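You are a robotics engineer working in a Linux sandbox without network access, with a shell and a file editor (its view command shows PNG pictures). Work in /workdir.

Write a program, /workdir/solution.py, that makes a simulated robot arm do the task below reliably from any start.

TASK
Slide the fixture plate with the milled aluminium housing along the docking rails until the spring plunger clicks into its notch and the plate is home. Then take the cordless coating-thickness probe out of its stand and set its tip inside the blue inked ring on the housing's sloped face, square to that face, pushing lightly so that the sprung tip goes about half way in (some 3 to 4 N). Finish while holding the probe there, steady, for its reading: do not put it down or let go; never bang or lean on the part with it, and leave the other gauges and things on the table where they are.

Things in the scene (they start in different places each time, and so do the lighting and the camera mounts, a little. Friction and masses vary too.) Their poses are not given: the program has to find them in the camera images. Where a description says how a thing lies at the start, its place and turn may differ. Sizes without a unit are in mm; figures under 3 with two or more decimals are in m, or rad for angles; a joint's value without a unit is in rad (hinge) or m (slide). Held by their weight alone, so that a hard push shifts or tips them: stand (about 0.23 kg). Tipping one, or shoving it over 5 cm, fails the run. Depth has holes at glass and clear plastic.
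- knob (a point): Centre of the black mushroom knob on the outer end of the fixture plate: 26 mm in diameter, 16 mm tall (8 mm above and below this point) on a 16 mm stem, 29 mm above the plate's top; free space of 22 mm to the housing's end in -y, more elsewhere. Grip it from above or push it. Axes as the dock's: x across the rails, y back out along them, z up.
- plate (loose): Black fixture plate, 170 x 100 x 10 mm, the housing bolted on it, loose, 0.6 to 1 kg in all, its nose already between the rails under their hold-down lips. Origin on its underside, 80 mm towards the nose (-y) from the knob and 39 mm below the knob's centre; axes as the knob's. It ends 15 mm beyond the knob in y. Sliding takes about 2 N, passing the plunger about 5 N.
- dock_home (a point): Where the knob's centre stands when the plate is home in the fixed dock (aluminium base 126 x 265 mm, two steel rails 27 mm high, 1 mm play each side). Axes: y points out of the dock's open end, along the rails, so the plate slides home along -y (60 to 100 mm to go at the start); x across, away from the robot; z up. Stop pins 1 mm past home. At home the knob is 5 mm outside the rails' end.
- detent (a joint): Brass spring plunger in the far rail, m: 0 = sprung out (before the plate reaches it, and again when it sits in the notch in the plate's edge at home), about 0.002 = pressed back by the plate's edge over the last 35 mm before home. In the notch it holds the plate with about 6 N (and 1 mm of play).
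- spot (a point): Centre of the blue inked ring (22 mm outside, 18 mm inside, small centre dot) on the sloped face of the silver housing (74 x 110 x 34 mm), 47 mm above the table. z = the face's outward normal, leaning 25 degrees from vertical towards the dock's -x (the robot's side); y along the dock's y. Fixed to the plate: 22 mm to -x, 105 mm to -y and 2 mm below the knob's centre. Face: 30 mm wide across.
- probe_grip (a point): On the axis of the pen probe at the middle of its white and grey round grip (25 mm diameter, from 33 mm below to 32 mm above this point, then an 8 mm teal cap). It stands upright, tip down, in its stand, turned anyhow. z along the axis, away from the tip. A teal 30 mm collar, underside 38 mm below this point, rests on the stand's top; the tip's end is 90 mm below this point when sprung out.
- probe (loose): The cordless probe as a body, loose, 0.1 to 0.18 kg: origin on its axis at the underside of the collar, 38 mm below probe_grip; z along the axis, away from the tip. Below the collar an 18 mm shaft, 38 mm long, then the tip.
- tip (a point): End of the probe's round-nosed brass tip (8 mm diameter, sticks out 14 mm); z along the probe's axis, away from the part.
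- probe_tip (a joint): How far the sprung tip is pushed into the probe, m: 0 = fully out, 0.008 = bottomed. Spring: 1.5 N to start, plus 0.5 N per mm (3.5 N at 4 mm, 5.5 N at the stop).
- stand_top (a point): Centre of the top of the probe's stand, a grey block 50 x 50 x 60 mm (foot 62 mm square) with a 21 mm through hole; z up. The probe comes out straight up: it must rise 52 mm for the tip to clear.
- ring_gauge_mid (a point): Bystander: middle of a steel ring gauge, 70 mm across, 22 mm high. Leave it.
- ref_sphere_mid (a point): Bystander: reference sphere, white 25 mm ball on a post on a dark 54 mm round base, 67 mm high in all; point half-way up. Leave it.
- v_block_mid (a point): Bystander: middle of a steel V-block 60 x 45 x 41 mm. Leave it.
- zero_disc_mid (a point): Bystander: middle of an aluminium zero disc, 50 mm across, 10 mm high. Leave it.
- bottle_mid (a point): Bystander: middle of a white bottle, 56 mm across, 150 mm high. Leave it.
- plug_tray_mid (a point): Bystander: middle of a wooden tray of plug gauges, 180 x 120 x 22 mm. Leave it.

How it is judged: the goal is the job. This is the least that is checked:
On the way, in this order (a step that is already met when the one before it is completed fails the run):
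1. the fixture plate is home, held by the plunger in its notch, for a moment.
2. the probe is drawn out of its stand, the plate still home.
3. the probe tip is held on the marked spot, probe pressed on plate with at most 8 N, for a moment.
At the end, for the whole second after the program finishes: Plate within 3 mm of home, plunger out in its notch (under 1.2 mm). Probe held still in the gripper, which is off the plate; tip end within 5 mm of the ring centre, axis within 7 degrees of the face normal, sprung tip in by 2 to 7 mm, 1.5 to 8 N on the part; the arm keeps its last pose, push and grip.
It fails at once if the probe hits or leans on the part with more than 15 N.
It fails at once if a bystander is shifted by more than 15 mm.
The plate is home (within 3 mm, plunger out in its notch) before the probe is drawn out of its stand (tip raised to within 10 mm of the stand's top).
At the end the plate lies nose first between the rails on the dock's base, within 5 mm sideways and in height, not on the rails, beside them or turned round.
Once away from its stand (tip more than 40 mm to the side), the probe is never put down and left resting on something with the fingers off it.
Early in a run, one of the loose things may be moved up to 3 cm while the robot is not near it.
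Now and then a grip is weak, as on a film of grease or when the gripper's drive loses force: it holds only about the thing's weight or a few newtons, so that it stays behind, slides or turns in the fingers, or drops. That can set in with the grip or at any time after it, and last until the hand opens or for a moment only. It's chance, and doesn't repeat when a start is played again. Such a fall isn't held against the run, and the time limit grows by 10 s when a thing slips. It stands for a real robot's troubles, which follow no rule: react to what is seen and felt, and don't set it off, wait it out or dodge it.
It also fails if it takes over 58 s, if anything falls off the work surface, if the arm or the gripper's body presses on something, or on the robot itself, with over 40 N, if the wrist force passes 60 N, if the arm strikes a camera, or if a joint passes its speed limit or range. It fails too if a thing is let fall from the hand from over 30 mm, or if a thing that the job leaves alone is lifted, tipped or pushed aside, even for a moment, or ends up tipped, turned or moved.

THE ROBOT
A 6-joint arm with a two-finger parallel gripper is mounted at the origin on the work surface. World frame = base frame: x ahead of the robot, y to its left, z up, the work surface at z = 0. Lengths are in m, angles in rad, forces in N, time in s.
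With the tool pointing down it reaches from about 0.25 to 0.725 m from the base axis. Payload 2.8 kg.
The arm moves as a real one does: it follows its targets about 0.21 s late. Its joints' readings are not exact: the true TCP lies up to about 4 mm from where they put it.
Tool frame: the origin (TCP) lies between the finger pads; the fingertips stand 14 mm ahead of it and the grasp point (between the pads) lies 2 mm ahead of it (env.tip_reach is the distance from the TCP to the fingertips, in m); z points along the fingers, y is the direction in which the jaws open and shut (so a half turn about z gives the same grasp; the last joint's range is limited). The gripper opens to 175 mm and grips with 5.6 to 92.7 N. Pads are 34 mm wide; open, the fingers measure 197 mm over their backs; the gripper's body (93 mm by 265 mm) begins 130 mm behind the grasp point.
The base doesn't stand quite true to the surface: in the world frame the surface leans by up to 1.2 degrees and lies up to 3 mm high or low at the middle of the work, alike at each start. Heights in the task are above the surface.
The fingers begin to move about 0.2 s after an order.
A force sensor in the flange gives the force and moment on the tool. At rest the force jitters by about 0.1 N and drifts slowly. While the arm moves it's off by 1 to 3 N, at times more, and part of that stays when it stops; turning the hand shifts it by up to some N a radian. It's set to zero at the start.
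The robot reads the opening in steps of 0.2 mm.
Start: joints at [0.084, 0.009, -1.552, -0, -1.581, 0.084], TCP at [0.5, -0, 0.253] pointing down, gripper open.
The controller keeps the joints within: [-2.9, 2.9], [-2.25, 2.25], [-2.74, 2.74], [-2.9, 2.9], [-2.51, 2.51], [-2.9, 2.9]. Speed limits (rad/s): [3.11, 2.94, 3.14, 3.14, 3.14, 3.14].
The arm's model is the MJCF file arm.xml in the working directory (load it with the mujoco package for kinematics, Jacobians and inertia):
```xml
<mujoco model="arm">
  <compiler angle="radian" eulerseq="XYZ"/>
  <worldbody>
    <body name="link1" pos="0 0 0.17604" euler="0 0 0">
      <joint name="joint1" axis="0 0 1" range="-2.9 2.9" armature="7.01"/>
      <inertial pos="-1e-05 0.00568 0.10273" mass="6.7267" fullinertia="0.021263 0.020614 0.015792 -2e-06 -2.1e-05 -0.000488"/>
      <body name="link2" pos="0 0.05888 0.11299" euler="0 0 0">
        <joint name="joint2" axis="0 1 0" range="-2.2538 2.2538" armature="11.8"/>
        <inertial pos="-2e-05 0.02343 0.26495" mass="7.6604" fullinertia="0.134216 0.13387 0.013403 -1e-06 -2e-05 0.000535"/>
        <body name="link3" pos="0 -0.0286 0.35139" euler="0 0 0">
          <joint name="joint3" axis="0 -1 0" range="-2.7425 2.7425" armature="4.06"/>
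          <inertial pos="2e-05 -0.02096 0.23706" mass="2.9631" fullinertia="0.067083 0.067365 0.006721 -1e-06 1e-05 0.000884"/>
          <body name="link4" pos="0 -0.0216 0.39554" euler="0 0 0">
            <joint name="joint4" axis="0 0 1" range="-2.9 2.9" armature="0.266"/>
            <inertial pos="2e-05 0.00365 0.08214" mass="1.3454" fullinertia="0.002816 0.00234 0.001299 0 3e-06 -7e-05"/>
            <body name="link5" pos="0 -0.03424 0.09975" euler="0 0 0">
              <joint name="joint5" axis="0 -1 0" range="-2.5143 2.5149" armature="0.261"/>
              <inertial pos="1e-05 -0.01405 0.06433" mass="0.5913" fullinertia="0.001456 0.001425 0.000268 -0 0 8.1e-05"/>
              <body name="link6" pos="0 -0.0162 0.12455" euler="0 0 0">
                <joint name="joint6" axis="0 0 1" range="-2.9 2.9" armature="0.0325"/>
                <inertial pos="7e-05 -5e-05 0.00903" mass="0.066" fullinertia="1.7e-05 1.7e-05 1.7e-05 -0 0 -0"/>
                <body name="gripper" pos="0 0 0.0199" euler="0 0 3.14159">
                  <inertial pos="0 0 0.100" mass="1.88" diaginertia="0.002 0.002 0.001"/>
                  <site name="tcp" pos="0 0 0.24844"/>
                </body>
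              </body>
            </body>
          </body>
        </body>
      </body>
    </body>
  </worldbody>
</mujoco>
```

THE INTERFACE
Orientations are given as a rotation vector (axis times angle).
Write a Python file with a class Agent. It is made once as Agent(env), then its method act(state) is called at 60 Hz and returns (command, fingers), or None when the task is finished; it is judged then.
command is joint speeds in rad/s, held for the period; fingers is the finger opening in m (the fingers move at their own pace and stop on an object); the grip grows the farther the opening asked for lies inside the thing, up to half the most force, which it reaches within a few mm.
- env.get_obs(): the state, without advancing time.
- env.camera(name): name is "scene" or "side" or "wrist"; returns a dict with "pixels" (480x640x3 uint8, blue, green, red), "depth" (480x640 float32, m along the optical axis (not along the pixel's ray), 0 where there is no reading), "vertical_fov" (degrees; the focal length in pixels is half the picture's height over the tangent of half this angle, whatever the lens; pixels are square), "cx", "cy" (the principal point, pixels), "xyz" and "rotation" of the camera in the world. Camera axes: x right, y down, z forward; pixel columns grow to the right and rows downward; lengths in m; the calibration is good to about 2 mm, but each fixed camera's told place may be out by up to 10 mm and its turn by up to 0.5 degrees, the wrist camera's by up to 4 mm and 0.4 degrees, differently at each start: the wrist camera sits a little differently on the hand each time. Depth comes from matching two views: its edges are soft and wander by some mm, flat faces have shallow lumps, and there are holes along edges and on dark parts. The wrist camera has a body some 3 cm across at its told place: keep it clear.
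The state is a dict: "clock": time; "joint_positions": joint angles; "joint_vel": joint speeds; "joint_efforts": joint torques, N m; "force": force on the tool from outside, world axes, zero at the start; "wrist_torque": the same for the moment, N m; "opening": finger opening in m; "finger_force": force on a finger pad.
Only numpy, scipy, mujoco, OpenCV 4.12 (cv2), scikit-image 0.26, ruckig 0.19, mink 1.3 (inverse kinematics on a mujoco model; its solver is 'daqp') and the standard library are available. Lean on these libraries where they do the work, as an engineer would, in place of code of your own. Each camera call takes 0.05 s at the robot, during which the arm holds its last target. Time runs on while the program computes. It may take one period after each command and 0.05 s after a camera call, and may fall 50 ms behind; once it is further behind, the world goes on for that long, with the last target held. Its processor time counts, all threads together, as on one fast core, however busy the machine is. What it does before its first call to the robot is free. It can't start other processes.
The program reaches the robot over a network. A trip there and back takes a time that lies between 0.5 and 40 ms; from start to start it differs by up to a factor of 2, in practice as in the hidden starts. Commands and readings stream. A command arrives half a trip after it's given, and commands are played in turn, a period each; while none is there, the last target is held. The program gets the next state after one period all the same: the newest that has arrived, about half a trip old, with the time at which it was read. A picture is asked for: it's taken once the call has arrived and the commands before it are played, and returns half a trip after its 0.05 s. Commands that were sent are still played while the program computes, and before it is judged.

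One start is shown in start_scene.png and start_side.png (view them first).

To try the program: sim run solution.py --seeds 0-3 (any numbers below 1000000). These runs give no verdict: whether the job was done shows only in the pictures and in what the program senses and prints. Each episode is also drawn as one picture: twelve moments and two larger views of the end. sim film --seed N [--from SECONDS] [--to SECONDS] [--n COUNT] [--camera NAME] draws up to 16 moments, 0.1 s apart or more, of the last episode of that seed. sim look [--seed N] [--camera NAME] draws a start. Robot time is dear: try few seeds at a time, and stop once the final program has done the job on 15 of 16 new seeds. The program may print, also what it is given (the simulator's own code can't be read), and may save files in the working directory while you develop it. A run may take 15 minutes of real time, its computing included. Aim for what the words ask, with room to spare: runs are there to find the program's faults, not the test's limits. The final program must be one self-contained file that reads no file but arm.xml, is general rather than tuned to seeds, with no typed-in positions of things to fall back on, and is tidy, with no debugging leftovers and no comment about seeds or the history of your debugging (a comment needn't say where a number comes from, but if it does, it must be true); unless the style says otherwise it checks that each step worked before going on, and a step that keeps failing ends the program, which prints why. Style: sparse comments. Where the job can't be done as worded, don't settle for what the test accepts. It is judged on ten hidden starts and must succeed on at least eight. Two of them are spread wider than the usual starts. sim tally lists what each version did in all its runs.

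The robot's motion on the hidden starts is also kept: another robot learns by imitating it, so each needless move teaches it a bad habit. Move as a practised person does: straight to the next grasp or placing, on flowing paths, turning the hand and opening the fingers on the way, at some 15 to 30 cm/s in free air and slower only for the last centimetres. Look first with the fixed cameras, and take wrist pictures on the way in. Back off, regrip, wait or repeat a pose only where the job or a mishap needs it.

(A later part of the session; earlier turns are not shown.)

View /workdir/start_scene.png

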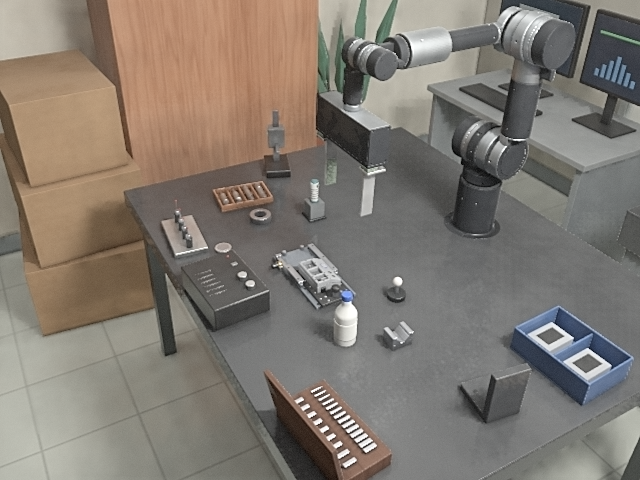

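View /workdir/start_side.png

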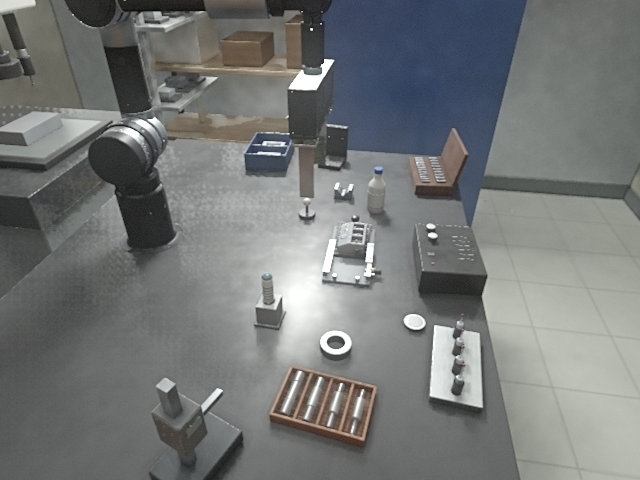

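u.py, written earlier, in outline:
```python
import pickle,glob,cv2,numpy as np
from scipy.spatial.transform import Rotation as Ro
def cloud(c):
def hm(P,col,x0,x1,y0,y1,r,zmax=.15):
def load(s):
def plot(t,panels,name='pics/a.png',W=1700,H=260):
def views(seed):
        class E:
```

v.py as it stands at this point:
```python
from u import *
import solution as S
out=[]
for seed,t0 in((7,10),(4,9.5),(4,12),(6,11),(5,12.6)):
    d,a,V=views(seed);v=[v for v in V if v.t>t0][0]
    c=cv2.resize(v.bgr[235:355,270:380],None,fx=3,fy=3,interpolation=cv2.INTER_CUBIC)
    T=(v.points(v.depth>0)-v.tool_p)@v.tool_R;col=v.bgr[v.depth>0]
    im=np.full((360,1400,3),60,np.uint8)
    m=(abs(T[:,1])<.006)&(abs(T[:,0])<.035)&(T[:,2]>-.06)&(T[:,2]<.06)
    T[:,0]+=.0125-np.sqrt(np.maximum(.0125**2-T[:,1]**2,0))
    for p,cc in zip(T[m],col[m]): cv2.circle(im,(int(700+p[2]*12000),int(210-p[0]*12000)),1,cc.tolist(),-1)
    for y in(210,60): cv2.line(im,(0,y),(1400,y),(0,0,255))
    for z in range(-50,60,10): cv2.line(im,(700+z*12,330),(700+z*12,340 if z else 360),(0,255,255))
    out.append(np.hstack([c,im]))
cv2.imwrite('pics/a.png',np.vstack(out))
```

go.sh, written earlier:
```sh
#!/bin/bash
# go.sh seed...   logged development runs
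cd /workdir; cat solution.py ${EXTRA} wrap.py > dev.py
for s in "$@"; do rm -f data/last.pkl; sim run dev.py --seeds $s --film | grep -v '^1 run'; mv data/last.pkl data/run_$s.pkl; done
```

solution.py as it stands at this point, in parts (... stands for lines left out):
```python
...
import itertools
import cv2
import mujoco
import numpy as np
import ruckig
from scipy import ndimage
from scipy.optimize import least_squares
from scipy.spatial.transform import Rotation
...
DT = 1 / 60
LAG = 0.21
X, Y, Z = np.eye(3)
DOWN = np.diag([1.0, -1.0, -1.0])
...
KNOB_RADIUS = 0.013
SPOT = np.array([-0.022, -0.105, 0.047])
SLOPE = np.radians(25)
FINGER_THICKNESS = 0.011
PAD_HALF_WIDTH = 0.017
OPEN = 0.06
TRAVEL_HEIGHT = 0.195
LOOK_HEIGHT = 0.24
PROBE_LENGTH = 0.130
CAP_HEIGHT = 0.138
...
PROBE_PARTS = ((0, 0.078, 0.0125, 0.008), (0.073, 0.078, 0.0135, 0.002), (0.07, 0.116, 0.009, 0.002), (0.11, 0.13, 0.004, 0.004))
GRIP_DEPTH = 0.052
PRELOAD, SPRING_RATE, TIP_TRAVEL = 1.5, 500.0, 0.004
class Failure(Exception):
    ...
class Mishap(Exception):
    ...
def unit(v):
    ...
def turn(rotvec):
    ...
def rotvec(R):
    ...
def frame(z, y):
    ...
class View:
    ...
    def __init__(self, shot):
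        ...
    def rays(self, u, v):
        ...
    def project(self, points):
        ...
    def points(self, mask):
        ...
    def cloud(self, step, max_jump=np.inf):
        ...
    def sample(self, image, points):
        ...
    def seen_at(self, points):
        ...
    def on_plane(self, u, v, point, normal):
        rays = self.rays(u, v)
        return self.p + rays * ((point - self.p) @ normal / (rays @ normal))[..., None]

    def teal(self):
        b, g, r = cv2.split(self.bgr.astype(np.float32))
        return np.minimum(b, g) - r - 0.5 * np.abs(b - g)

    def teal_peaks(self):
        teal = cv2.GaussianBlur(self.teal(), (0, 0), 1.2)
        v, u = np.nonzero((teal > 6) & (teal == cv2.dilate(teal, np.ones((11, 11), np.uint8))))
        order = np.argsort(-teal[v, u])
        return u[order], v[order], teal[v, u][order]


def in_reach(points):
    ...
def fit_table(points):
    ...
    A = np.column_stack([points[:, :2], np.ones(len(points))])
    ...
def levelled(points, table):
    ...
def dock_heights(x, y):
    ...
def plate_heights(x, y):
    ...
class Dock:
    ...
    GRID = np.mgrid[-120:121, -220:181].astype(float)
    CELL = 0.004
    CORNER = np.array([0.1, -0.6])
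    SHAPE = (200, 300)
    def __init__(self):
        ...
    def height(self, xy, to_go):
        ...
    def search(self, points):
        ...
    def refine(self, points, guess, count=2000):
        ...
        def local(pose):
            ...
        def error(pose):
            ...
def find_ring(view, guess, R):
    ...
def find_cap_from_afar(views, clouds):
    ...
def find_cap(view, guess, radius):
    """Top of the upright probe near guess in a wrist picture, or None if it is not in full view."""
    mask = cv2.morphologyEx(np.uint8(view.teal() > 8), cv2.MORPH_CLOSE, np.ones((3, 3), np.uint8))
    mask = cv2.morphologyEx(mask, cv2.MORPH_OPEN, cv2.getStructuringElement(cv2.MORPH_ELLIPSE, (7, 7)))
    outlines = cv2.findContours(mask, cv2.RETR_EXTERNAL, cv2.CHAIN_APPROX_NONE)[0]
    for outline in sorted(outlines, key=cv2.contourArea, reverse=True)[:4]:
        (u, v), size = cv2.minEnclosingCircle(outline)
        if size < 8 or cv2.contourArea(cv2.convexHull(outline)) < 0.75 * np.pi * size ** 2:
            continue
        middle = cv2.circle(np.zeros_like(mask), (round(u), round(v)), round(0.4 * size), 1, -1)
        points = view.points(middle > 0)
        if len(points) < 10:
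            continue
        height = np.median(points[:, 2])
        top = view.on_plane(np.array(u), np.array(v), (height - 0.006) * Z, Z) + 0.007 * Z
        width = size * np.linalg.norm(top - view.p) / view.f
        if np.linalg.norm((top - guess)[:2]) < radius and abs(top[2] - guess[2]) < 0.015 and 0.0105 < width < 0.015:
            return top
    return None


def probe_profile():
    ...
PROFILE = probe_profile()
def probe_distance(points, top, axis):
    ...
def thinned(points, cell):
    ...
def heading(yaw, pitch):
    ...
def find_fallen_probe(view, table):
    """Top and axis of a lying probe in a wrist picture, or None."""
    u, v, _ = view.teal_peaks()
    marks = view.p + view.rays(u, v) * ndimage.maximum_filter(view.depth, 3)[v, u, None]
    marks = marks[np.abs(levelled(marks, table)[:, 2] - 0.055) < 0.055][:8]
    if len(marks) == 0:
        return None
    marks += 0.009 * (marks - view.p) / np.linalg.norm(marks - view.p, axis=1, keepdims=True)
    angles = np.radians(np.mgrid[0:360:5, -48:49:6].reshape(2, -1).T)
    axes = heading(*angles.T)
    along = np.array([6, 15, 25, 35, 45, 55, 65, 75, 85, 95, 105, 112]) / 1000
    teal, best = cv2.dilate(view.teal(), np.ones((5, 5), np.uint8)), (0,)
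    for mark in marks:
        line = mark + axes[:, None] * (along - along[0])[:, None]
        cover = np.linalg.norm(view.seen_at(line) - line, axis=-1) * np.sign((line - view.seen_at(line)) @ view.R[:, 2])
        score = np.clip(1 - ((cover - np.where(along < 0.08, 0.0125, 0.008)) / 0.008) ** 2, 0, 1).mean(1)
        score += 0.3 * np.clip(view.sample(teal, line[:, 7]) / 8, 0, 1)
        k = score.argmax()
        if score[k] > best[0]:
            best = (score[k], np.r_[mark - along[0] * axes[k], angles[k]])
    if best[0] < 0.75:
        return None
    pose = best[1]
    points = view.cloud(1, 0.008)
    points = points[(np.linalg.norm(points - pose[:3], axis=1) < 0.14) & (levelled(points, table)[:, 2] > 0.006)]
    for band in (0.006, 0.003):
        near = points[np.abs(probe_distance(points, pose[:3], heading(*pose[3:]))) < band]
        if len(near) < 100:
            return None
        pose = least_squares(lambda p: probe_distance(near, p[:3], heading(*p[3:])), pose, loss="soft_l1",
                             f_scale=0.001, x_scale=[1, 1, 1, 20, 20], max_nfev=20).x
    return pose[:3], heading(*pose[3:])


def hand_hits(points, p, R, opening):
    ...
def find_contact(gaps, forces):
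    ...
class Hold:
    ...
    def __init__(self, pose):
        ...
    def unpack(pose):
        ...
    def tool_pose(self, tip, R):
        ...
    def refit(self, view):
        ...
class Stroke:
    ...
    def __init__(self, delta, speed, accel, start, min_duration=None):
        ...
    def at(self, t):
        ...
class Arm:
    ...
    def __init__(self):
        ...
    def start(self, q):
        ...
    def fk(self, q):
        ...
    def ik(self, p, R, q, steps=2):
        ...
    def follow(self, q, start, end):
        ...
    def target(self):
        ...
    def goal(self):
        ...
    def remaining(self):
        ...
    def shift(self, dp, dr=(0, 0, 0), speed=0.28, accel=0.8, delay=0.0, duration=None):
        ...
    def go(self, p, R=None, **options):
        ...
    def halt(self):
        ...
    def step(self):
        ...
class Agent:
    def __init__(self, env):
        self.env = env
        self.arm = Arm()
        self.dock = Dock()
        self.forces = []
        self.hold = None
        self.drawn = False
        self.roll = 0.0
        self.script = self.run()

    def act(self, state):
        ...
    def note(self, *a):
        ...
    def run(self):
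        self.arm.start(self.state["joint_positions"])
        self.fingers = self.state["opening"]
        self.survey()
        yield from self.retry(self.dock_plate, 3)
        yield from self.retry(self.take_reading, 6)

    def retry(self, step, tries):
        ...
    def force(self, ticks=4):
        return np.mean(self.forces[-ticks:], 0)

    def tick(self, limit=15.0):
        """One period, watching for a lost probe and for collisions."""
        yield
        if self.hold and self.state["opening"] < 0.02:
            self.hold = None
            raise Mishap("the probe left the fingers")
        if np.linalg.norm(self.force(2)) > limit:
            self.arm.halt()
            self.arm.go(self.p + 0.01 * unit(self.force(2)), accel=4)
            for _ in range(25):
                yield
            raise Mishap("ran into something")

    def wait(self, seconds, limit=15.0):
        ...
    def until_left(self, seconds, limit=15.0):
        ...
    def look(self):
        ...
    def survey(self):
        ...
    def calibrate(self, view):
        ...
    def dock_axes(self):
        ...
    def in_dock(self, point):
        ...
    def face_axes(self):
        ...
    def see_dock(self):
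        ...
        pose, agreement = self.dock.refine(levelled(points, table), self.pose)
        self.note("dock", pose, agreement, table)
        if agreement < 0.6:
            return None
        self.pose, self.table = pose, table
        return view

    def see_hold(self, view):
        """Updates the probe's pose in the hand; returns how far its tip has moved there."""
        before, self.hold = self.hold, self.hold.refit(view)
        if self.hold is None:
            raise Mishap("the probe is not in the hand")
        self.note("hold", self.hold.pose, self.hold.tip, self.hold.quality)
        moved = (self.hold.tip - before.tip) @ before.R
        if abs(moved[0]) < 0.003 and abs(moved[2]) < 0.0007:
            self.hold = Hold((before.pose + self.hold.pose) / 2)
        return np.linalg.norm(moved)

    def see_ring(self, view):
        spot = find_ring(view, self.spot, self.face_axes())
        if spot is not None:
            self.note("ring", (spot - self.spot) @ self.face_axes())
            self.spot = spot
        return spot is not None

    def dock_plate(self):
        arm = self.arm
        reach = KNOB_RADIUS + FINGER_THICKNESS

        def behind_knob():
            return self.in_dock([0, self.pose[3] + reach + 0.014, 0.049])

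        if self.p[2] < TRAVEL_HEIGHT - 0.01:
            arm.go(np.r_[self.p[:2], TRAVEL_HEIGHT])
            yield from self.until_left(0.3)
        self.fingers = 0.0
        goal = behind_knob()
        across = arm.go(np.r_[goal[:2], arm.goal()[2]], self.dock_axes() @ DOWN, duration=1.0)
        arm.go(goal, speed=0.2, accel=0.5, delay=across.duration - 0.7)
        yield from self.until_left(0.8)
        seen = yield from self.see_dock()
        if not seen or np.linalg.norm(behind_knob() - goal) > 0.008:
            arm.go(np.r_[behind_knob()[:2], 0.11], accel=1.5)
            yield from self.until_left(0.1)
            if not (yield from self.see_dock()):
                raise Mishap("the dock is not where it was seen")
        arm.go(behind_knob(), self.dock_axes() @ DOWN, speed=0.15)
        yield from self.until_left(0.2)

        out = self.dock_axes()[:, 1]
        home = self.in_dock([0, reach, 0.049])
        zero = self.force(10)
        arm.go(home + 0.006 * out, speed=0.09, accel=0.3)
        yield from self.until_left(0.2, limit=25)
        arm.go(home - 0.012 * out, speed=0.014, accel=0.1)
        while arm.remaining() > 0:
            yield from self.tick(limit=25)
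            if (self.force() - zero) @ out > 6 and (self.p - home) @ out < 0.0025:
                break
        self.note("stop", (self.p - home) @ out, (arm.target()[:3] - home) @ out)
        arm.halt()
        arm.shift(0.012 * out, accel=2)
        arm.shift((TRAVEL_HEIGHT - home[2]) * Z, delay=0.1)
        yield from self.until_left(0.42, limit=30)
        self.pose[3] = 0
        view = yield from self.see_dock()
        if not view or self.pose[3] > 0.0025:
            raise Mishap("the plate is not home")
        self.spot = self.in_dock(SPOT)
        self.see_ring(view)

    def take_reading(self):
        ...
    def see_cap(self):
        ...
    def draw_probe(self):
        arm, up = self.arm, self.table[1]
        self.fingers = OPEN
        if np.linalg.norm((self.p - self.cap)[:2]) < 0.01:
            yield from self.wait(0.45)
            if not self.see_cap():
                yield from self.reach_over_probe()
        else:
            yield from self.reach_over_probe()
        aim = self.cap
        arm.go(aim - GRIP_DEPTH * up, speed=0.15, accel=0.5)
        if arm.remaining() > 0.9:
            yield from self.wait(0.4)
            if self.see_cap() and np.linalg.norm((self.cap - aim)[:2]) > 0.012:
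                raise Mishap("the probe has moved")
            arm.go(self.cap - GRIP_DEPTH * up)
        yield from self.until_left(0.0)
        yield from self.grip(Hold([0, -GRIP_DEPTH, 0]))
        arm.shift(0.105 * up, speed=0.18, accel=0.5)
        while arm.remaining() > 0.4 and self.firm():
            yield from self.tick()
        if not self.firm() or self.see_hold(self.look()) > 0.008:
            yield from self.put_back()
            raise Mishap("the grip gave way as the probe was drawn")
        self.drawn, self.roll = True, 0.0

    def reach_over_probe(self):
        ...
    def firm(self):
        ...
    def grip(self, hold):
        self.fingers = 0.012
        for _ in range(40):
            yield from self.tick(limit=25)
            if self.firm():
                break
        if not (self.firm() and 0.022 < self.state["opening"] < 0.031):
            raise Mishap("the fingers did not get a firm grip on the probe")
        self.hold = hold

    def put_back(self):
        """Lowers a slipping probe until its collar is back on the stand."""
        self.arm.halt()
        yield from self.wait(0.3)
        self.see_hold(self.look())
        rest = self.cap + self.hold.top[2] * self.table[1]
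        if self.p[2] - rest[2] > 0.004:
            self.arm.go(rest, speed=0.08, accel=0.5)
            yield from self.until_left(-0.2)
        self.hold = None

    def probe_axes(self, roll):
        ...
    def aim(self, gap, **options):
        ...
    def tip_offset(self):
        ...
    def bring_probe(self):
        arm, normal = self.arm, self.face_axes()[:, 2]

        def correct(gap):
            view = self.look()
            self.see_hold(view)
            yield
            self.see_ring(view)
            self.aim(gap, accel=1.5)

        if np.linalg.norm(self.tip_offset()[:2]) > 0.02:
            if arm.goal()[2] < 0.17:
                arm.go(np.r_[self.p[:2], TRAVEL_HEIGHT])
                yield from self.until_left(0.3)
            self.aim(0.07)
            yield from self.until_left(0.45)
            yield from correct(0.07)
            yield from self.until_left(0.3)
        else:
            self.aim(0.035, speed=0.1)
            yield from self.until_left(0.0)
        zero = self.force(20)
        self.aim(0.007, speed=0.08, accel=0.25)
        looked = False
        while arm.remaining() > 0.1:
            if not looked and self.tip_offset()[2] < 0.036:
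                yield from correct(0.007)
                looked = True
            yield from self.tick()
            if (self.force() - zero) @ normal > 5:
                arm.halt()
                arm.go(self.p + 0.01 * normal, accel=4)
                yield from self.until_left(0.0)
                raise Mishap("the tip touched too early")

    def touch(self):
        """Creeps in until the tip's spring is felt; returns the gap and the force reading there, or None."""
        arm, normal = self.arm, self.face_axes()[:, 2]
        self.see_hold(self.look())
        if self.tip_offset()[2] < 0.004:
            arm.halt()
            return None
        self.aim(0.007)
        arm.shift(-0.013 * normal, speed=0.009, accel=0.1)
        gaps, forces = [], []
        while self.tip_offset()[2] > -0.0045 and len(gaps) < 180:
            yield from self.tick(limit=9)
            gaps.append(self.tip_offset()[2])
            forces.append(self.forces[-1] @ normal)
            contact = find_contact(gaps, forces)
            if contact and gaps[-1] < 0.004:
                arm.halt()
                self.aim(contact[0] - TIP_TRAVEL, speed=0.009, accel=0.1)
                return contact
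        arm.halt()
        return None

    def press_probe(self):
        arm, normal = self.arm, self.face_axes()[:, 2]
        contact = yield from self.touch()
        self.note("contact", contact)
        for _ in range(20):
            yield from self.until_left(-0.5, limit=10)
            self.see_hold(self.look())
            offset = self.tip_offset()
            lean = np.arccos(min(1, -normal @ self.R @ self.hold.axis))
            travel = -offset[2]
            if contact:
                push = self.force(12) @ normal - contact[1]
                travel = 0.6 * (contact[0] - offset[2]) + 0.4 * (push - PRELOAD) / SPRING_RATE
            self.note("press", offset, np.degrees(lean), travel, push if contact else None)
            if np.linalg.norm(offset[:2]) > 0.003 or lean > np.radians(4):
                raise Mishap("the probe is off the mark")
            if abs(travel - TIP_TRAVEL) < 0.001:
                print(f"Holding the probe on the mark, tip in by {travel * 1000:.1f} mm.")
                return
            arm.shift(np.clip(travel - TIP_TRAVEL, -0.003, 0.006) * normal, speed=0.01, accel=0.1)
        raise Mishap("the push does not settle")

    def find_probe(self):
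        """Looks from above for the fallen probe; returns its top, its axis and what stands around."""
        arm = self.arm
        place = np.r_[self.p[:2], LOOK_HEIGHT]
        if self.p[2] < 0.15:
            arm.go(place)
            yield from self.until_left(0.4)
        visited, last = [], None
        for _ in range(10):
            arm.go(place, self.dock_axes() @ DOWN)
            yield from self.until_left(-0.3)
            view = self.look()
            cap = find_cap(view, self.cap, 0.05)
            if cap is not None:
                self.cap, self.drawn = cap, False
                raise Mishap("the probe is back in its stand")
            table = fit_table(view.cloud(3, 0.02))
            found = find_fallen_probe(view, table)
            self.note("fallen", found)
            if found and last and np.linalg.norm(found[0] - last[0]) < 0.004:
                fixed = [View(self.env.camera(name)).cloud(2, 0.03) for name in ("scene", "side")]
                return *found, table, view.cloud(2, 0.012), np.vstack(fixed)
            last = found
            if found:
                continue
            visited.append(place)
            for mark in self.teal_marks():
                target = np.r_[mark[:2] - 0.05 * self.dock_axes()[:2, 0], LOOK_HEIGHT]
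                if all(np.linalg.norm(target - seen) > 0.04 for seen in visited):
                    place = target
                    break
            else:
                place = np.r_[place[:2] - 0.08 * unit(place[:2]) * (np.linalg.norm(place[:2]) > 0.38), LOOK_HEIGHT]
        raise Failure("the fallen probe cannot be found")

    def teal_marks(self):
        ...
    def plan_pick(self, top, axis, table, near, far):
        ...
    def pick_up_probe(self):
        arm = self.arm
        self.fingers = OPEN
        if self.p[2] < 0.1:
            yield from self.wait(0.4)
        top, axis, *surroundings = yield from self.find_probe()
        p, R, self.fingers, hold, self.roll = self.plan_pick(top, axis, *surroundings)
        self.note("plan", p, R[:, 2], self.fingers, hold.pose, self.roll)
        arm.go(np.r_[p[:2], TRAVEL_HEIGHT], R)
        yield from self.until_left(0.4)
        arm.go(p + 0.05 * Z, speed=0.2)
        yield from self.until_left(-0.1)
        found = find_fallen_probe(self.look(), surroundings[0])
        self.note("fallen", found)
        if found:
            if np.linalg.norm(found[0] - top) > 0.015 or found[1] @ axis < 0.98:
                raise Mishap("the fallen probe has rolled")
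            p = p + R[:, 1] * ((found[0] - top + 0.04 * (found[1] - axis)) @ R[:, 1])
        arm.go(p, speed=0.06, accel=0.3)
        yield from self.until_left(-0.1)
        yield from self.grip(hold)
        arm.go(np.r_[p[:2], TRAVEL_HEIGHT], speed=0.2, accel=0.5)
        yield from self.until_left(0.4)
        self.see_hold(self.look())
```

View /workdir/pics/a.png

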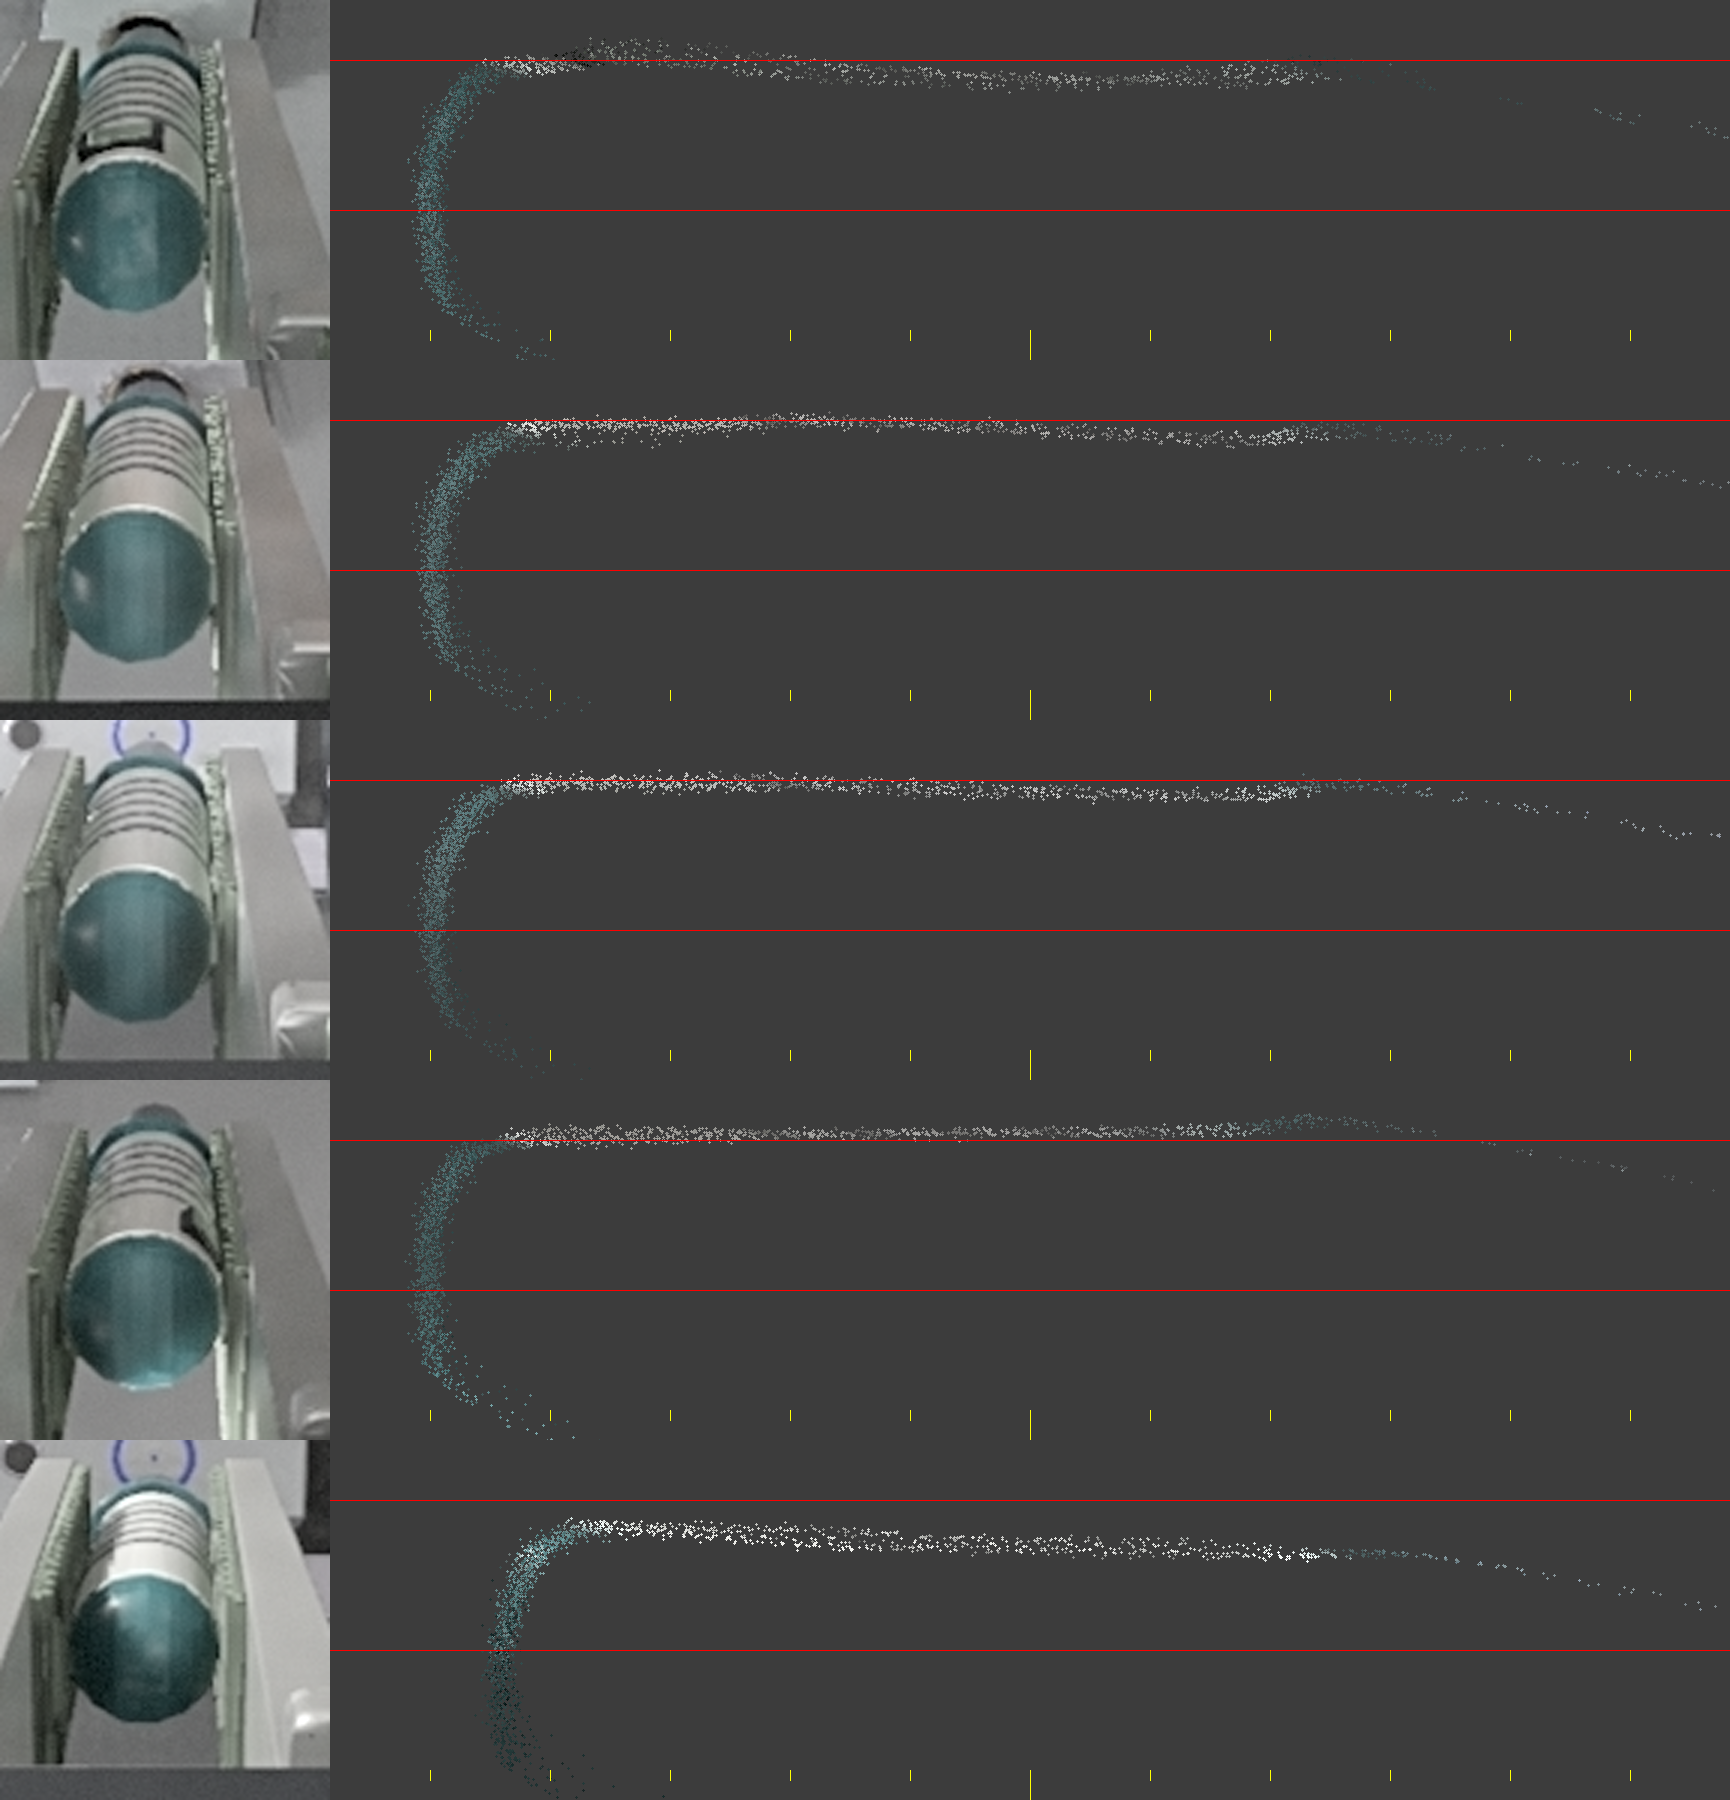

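```bash
cd /workdir; cat > v.py <<'E'
from u import *
import solution as S
out=[]
for seed,t0 in((7,10),(4,9.5),(6,10),(5,9.5),(2,9.5),(1,10),(3,8.5)):
    d,a,V=views(seed);v=[v for v in V if v.t>t0][0]
    raw=S.Hold([0,-.052,0]).refit(v);row=[]
    m=cv2.morphologyEx(np.uint8(v.teal()>8),cv2.MORPH_CLOSE,np.ones((3,3)));o=max(cv2.findContours(m,0,1)[0],key=cv2.contourArea);(uu,vv),sz=cv2.minEnclosingCircle(o)
    c=v.on_plane(np.array(uu),np.array(vv),v.tool_p+v.tool_R@(raw.top+.007*raw.axis),v.tool_R[:,2]);print(seed,raw.pose,(c-v.tool_p)@v.tool_R)
    for h in(raw,S.Hold([0,raw.pose[1],0])):
        im=cv2.resize(v.bgr[235:355,300:360],None,fx=5,fy=5,interpolation=cv2.INTER_CUBIC)
        for s_,r in((.008,.0125),(.073,.0125),(.073,.015),(.116,.009)):
            th=np.linspace(-1.2,1.2,7);P=h.top+s_*h.axis+r*(np.cos(th)[:,None]*h.R[:,0]+np.sin(th)[:,None]*S.Y)
            for q in (v.project(v.tool_p+P@v.tool_R.T)-[300,235]+.5)*5: cv2.circle(im,tuple(q.astype(int)),2,(0,0,255),-1)
        row.append(im)
    out.append(np.vstack(row))
cv2.imwrite('pics/a.png',np.hstack(out))
E
python3 v.py
```

View /workdir/pics/a.png

```text
7 [ 0.0001 -0.0495 -0.025 ] [-0.0013  0.0001 -0.0425]
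4 [ 0.     -0.0488 -0.0162] [-0.0013  0.0001 -0.0418]
6 [-0.     -0.05    0.0128] [-0.0006 -0.0003 -0.043 ]
5 [-0.0009 -0.049   0.0082] [-0.0014  0.0002 -0.042 ]
2 [-0.001  -0.0496  0.0085] [-0.0014  0.     -0.0426]
1 [-0.0002 -0.0494 -0.0128] [-0.0009  0.0002 -0.0424]
3 [-0.0004 -0.0494  0.0064] [-0.0008 -0.0002 -0.0424]
```

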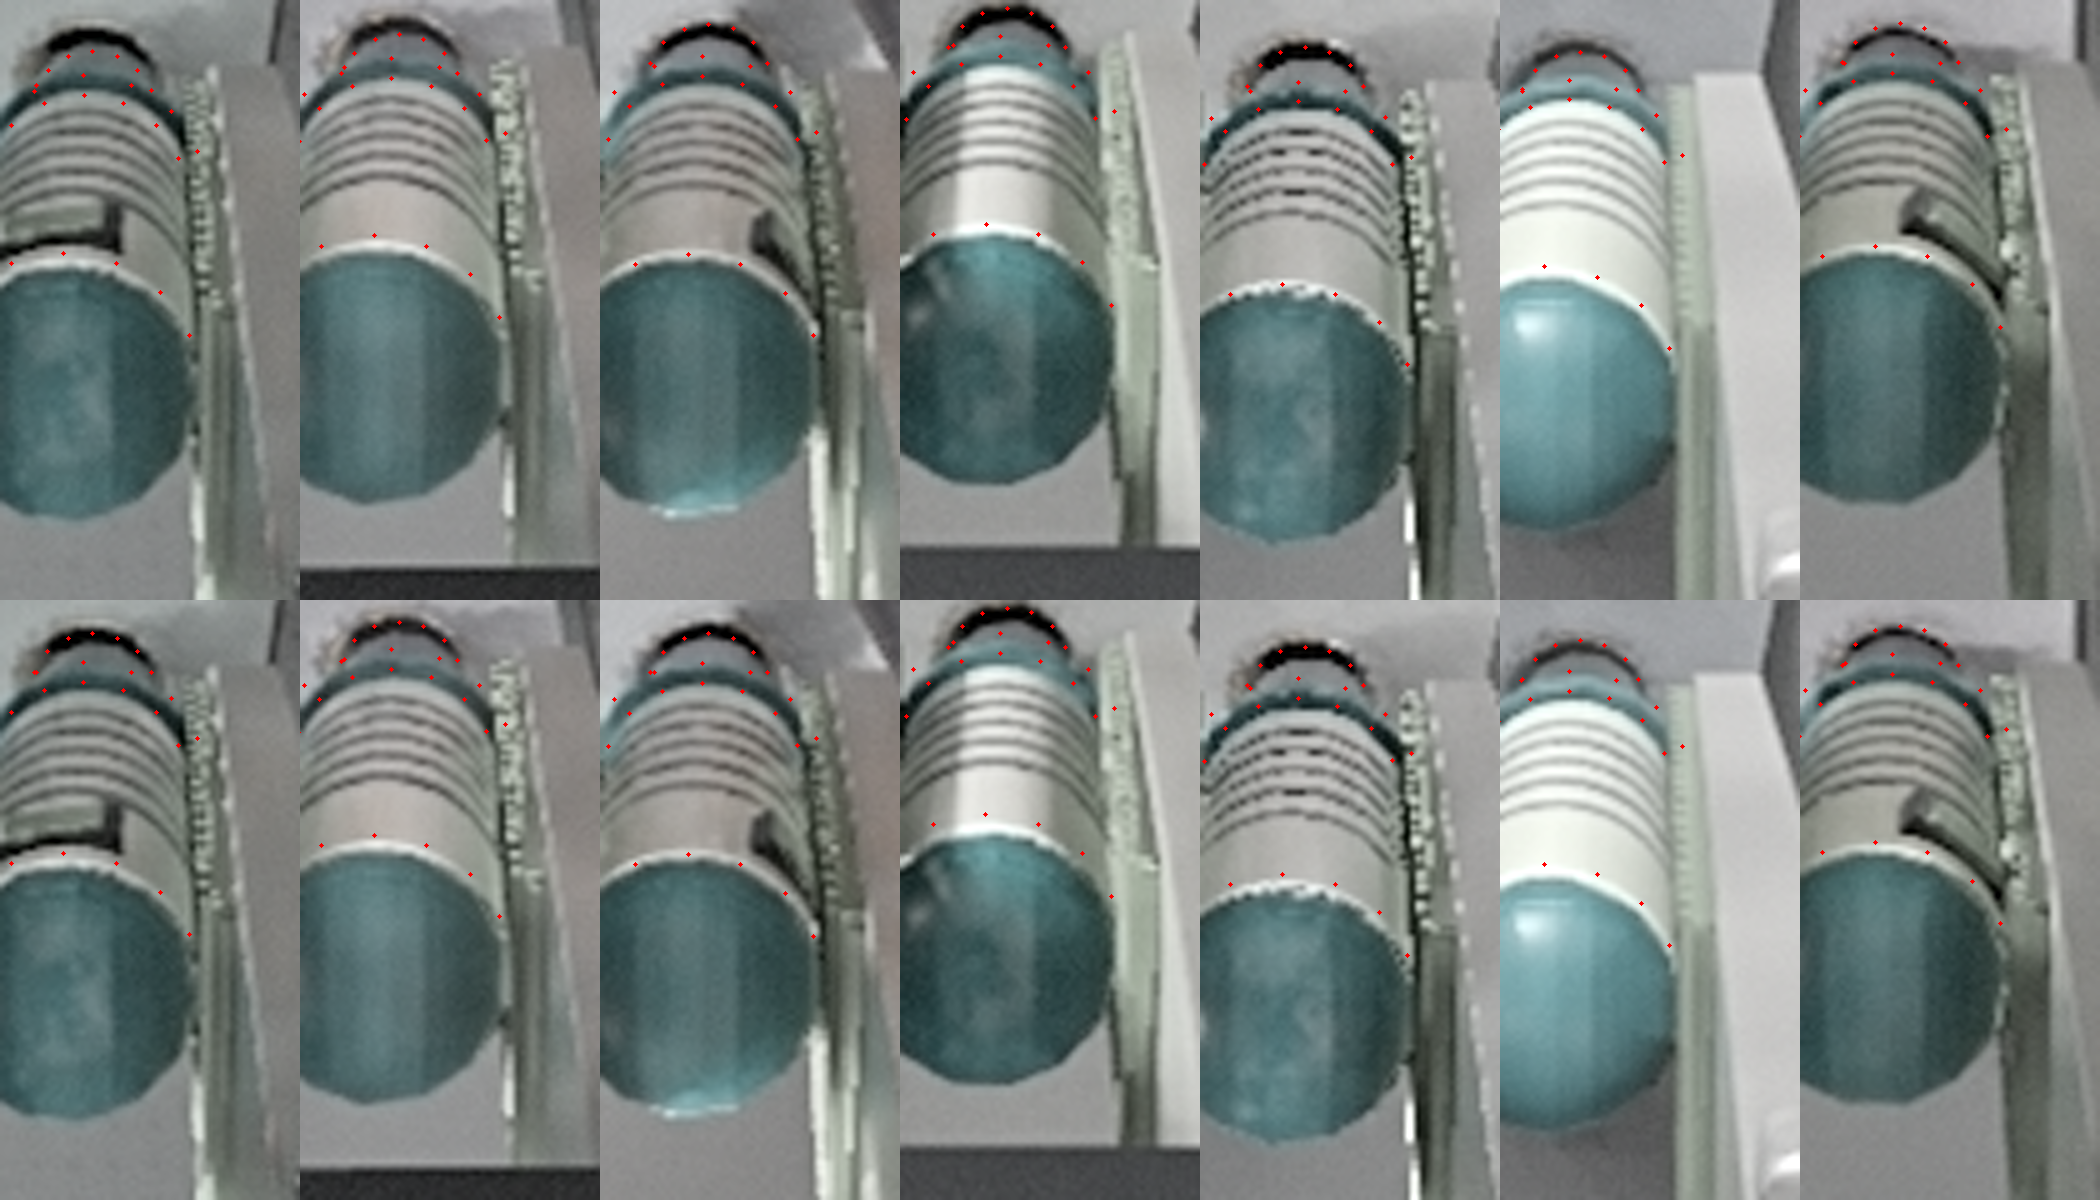

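```bash
cd /workdir; python3 - <<'E'
s=open('solution.py').read()
def rep(a,b,new):
    global s
    i=s.index(a);j=s.index(b,i) if b else len(s)
    s=s[:i]+new+s[j:]
def sub(a,b):
    global s
    assert a in s,a
    s=s.replace(a,b)
sub("width = size * np.linalg.norm(top - view.p) / view.f","width = size * ((top - view.p) @ view.R[:, 2]) / view.f")
rep("    along = np.array([6, 15","    pose = best[1]",'''    along = np.array([5, 15, 25, 35, 45, 55, 65, 75, 85, 95, 105, 123]) / 1000
    radii = np.select([along < 0.08, along < 0.116], [0.012, 0.008], 0.003)
    teal, brass = (cv2.dilate(image, np.ones((3, 3), np.uint8)) for image in (view.teal() / 10, view.brass() / 30))
    best = (0,)
    for mark, start in itertools.product(marks, along[[0, 7]]):
        line = mark + axes[:, None] * (along - start)[:, None]
        cover = (line - view.seen_at(line)) @ view.R[:, 2]
        fit = np.where(cover > 0.06, 0.3, np.clip(1 - ((cover - radii) / 0.008) ** 2, 0, 1))
        colours = [view.sample(image, line[:, k]).clip(0, 1) for image, k in ((teal, 0), (teal, 7), (brass, 11))]
        score = fit.mean(1) + 0.25 * sum(colours)
        k = score.argmax()
        if score[k] > best[0]:
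            best = (score[k], np.r_[mark - start * axes[k], angles[k]])
    if best[0] < 1.1:
        return None
''')
sub('''    def teal_peaks''','''    def brass(self):
        b, g, r = cv2.split(self.bgr.astype(np.float32))
        return np.minimum(g, r) - b

    def teal_peaks''')
rep('    def see_hold','    def see_ring','''    def see_hold(self, view):
        """Follows the probe's slips in the hand; returns how far its tip has slipped."""
        seen = self.hold.refit(view)
        if seen is None:
            raise Mishap("the probe is not seen in the hand")
        self.note("hold", seen.pose, seen.tip, seen.quality)
        if self.hold_seen is None:
            slip = abs((seen.tip - self.hold.tip) @ self.hold.axis)
            # Depth tells the lean to a degree or two only; a probe from the stand is known to be upright.
            upright = self.hold.pose[2] == 0 and abs(seen.pose[2]) < 0.04
            self.hold = Hold([(seen.top + 0.035 * seen.axis)[0], seen.top[2], 0]) if upright else seen
        else:
            moved = (seen.tip - self.hold_seen.tip) @ seen.R
            if abs(moved[0]) < 0.003 and abs(moved[2]) < 0.0012:
                return 0.0
            slip = np.linalg.norm(moved)
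            self.hold = Hold(self.hold.pose + seen.pose - self.hold_seen.pose)
            self.note("SLIP", moved)
        self.hold_seen = seen
        return slip

''')
sub("        self.hold = hold\n","        self.hold, self.hold_seen = hold, None\n")
sub('''        self.hold = None
        self.drawn = False''','''        self.tare = np.zeros(3)
        self.hold = self.hold_seen = None
        self.drawn = False''')
sub("        return np.mean(self.forces[-ticks:], 0)\n",'''        return np.mean(self.forces[-ticks:], 0) - self.tare

    def zero_force(self, ticks):
        self.tare = np.mean(self.forces[-ticks:], 0)
''')
sub("        zero = self.force(10)\n","        self.zero_force(10)\n")
sub("        zero = self.force(20)\n","        self.zero_force(20)\n")
sub("(self.force() - zero) @","self.force() @")
sub("forces.append(self.forces[-1] @ normal)","forces.append(self.force(1) @ normal)")
sub('''            self.see_hold(self.look())
            offset =''','''            slipped = self.see_hold(self.look())
            offset =''')
sub("if abs(travel - TIP_TRAVEL) < 0.001:","if abs(travel - TIP_TRAVEL) < 0.001 and not slipped:")
sub("self.take_reading, 6","self.take_reading, 8")
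sub("self.aim(contact[0] - TIP_TRAVEL, speed","self.aim(contact[0] - TIP_TRAVEL - 0.0003, speed")
sub('''        place = np.r_[self.p[:2], LOOK_HEIGHT]
        if self.p[2] < 0.15:
            arm.go(place)
''','''        behind = 0.06 * self.dock_axes()[:2, 0]
        place = np.r_[self.p[:2] - behind, LOOK_HEIGHT]
        if self.p[2] < 0.16:
            arm.go(np.r_[self.p[:2], LOOK_HEIGHT])
''')
sub("mark[:2] - 0.05 * self.dock_axes()[:2, 0]","mark[:2] - behind")
sub("        self.note(\"plan\"","        self.zero_force(10)\n        self.note(\"plan\"")
open('solution.py','w').write(s)
E
cat > v.py <<'E'
from u import *
import solution as S,time
d,a,V=views(7)
for v in V:
    t=time.time();print(round(v.t,2),S.find_fallen_probe(v,S.fit_table(v.cloud(3,.02))),round(time.time()-t,2))
E
python3 v.py
for p in "8 1.9" "9 0.3" "10 2.9"; do set -- $p; echo $2 > delay.txt; EXTRA=drop.py ./go.sh $1 | cut -c1-200 | grep -v " dock "; done
```

```text
0.0 None 0.11
2.17 None 0.02
5.72 None 0.04
7.78 None 0.08
8.28 None 0.05
8.9 None 0.05
10.83 None 0.05
13.27 (array([ 0.343 , -0.0379,  0.0126]), array([ 0.7217, -0.6907,  0.0449])) 0.26
13.64 (array([ 0.3422, -0.0387,  0.0126]), array([ 0.7417, -0.6693,  0.0445])) 0.25
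14.01 (array([ 0.3428, -0.038 ,  0.0126]), array([ 0.7257, -0.6865,  0.046 ])) 0.25
14.38 (array([ 0.3422, -0.0377,  0.0128]), array([ 0.7304, -0.6818,  0.0415])) 0.24
14.75 (array([ 0.3428, -0.0383,  0.013 ]), array([ 0.7295, -0.6829,  0.0391])) 0.25
16.73 (array([ 0.3441, -0.0371,  0.0146]), array([ 0.7343, -0.6776,  0.0406])) 0.29
19.59 None 0.03
20.84 None 0.02
21.94 None 0.04
22.27 None 0.05
24.38 None 0.08
seed 8: ran (20.22 s, 0.69 s of it while the program computed)
  peaks (forces smoothed over 0.04 s; joint_speed as a share of its limit): {'wrist_N': 12.06, 'joint_speed': 0.44}
  printed:
    0.00 survey [0.0003 0.0019 0.    ] [ 0.4201 -0.2336  0.134 ] [0.5691 0.0431 0.143  0.0782] 0.8283
    4.31 stop -0.0006 -0.0042
    5.08 ring [-0.0009 -0.0004  0.0001]
    6.21 cap None
    6.71 cap [ 0.4224 -0.2261  0.1428]
    7.22 cap [ 0.4224 -0.2257  0.1426]
    9.16 hold [-0.0001 -0.0491 -0.0048] [-0.0008 -0.      0.0809] (116, 119)
    9.90 hold [ 0.0003 -0.0491 -0.0199] [-0.0022  0.      0.0809] (105, 105)
    9.97 ring [ 0.0004 -0.0013 -0.0006]
    10.98 hold [-0.0001 -0.0492 -0.0153] [-0.0021 -0.      0.0807] (118, 121)
    11.05 ring [0.0002 0.0005 0.0011]
    11.33 hold [-0.0067 -0.034  -0.016 ] [-0.0088 -0.      0.0959] (94, 101)
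    11.33 SLIP [-0.0078  0.      0.0151]
    11.33 contact None
    At 11.6 s: the probe left the fingers.
    13.33 fallen (array([ 0.3905, -0.0909,  0.0182]), array([-0.98  , -0.1965, -0.032 ]))
    13.70 fallen (array([ 0.39  , -0.0921,  0.0187]), array([-0.986 , -0.1586, -0.0518]))
    13.70 plan [ 0.3504 -0.0983  0.0275] [-0.4467 -0.085  -0.8907] 0.05 [ 0.0397 -0.0103 -1.0472] 1.5708
    15.62 fallen (array([ 0.3097, -0.1066,  0.0146]), array([0.9813, 0.1896, 0.0324]))
    At 15.6 s: the fallen probe has rolled.
    18.03 fallen (array([ 0.3082, -0.1071,  0.0161]), array([0.9843, 0.1742, 0.0272]))
    18.40 fallen (array([ 0.309 , -0.1078,  0.0162]), array([0.9821, 0.1865, 0.027 ]))
    Giving up: the fallen probe lies where it cannot be grasped.
seed 8 drawn, picture: /workdir/pics/film_25_8.png
seed 9: ran (24.07 s, 0.38 s of it while the program computed)
  peaks (forces smoothed over 0.04 s; joint_speed as a share of its limit): {'wrist_N': 10.82, 'joint_speed': 0.56}
  printed:
    0.00 survey [-0.0006 -0.001   0.    ] [0.4594 0.227  0.134 ] [ 0.6387 -0.0137  0.1399  0.0984] 0.8292
    4.57 stop -0.0006 -0.0045
    5.33 ring [-0.0009 -0.0019  0.0001]
    6.22 cap None
    6.72 cap [0.4604 0.2199 0.1399]
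    7.23 cap [0.4609 0.2192 0.14  ]
    9.18 hold [-0.0013 -0.0491 -0.0061] [-0.0021 -0.      0.0809] (103, 106)
    At 10.0 s: the probe left the fingers.
    11.22 fallen (array([0.4999, 0.0471, 0.0164]), array([-0.02  ,  0.9996,  0.0204]))
    11.67 fallen (array([0.5006, 0.0461, 0.016 ]), array([-0.0281,  0.9993,  0.0247]))
    11.67 plan [0.4992 0.0862 0.0297] [-0.0094  0.7244 -0.6893] 0.05 [-0.0375 -0.0197  0.7854] 0.0
    14.48 fallen (array([0.4975, 0.0448, 0.0141]), array([-0.0372,  0.9989,  0.0275]))
    17.24 hold [-0.0389 -0.0182  0.7718] [ 0.0517 -0.      0.075 ] (206, 223)
    18.96 hold [-0.0387 -0.018   0.7706] [ 0.0519 -0.      0.0753] (204, 217)
    19.03 ring [ 0.0002 -0.001   0.0004]
    20.05 hold [-0.0383 -0.0176  0.773 ] [ 0.0525 -0.      0.0755] (206, 220)
    20.12 ring [-0.0003  0.001  -0.0014]
    20.40 hold [-0.0389 -0.0173  0.7845] [ 0.0529 -0.      0.0747] (200, 218)
    21.88 contact (np.float64(-0.0011680444753964377), np.float64(-0.5593941546734791))
    22.72 hold [-0.0391 -0.0177  0.7829] [ 0.0526 -0.      0.0745] (214, 226)
    22.72 press [ 0.0007 -0.0002 -0.0051] 0.0672 0.0038 3.2886
    Holding the probe on the mark, tip in by 3.8 mm.
seed 9 drawn, picture: /workdir/pics/film_26_9.png
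seed 10: ran (27.12 s, 0.38 s of it while the program computed)
  peaks (forces smoothed over 0.04 s; joint_speed as a share of its limit): {'wrist_N': 10.75, 'joint_speed': 0.38}
  printed:
    0.00 survey [0.0014 0.0035 0.    ] [ 0.5084 -0.1127  0.134 ] [ 0.5891  0.1245 -0.1711  0.0655] 0.7857
    4.55 stop -0.0009 -0.0049
    5.33 ring [ 0.0001 -0.0014  0.0001]
    6.25 cap [ 0.5059 -0.1242  0.1388]
    7.01 cap [ 0.5056 -0.1243  0.1391]
    8.96 hold [-0.0009 -0.0493  0.0187] [ 0.0015 -0.      0.0807] (131, 135)
    9.66 hold [-0.0007 -0.0492  0.015 ] [ 0.0013 -0.      0.0808] (138, 140)
    9.73 ring [ 0.0004 -0.0008  0.0009]
    10.75 hold [-0.0009 -0.0493  0.0159] [ 0.0012 -0.      0.0807] (140, 145)
    10.82 ring [0.0011 0.0015 0.0006]
    11.10 hold [-0.0009 -0.0493  0.0159] [ 0.0012 -0.      0.0807] (138, 139)
    12.20 contact (np.float64(0.002244406490481773), np.float64(-0.7294332381881183))
    At 12.4 s: the probe left the fingers.
    14.18 fallen (array([0.3634, 0.057 , 0.0103]), array([ 0.9815, -0.1849,  0.0497]))
    14.60 fallen (array([0.3633, 0.0564, 0.0099]), array([ 0.9843, -0.1689,  0.0517]))
    14.60 plan [0.4025 0.0497 0.0214] [ 0.3034 -0.0557 -0.9512] 0.05 [-0.0414 -0.0013  1.309 ] -0.5236
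    16.34 fallen (array([0.3635, 0.0572, 0.0117]), array([ 0.9846, -0.1681,  0.0481]))
    19.13 hold [-0.0422 -0.0026  1.3012] [ 0.0831 -0.      0.032 ] (226, 249)
    22.68 hold [-0.0419 -0.0025  1.3003] [ 0.0834 -0.      0.0322] (230, 248)
    22.75 ring [-0.005   0.0001 -0.0005]
    23.47 hold [-0.0416 -0.0024  1.3024] [ 0.0837 -0.      0.0321] (215, 235)
    24.92 contact (np.float64(-0.0010395366643884778), np.float64(0.630924353631064))
    25.77 hold [-0.0421 -0.0025  1.3015] [ 0.0832 -0.      0.0321] (225, 244)
    25.77 press [ 0.0006 -0.0004 -0.0051] 0.0657 0.0038 3.1285
    Holding the probe on the mark, tip in by 3.8 mm.
seed 10 drawn, picture: /workdir/pics/film_27_10.png
```

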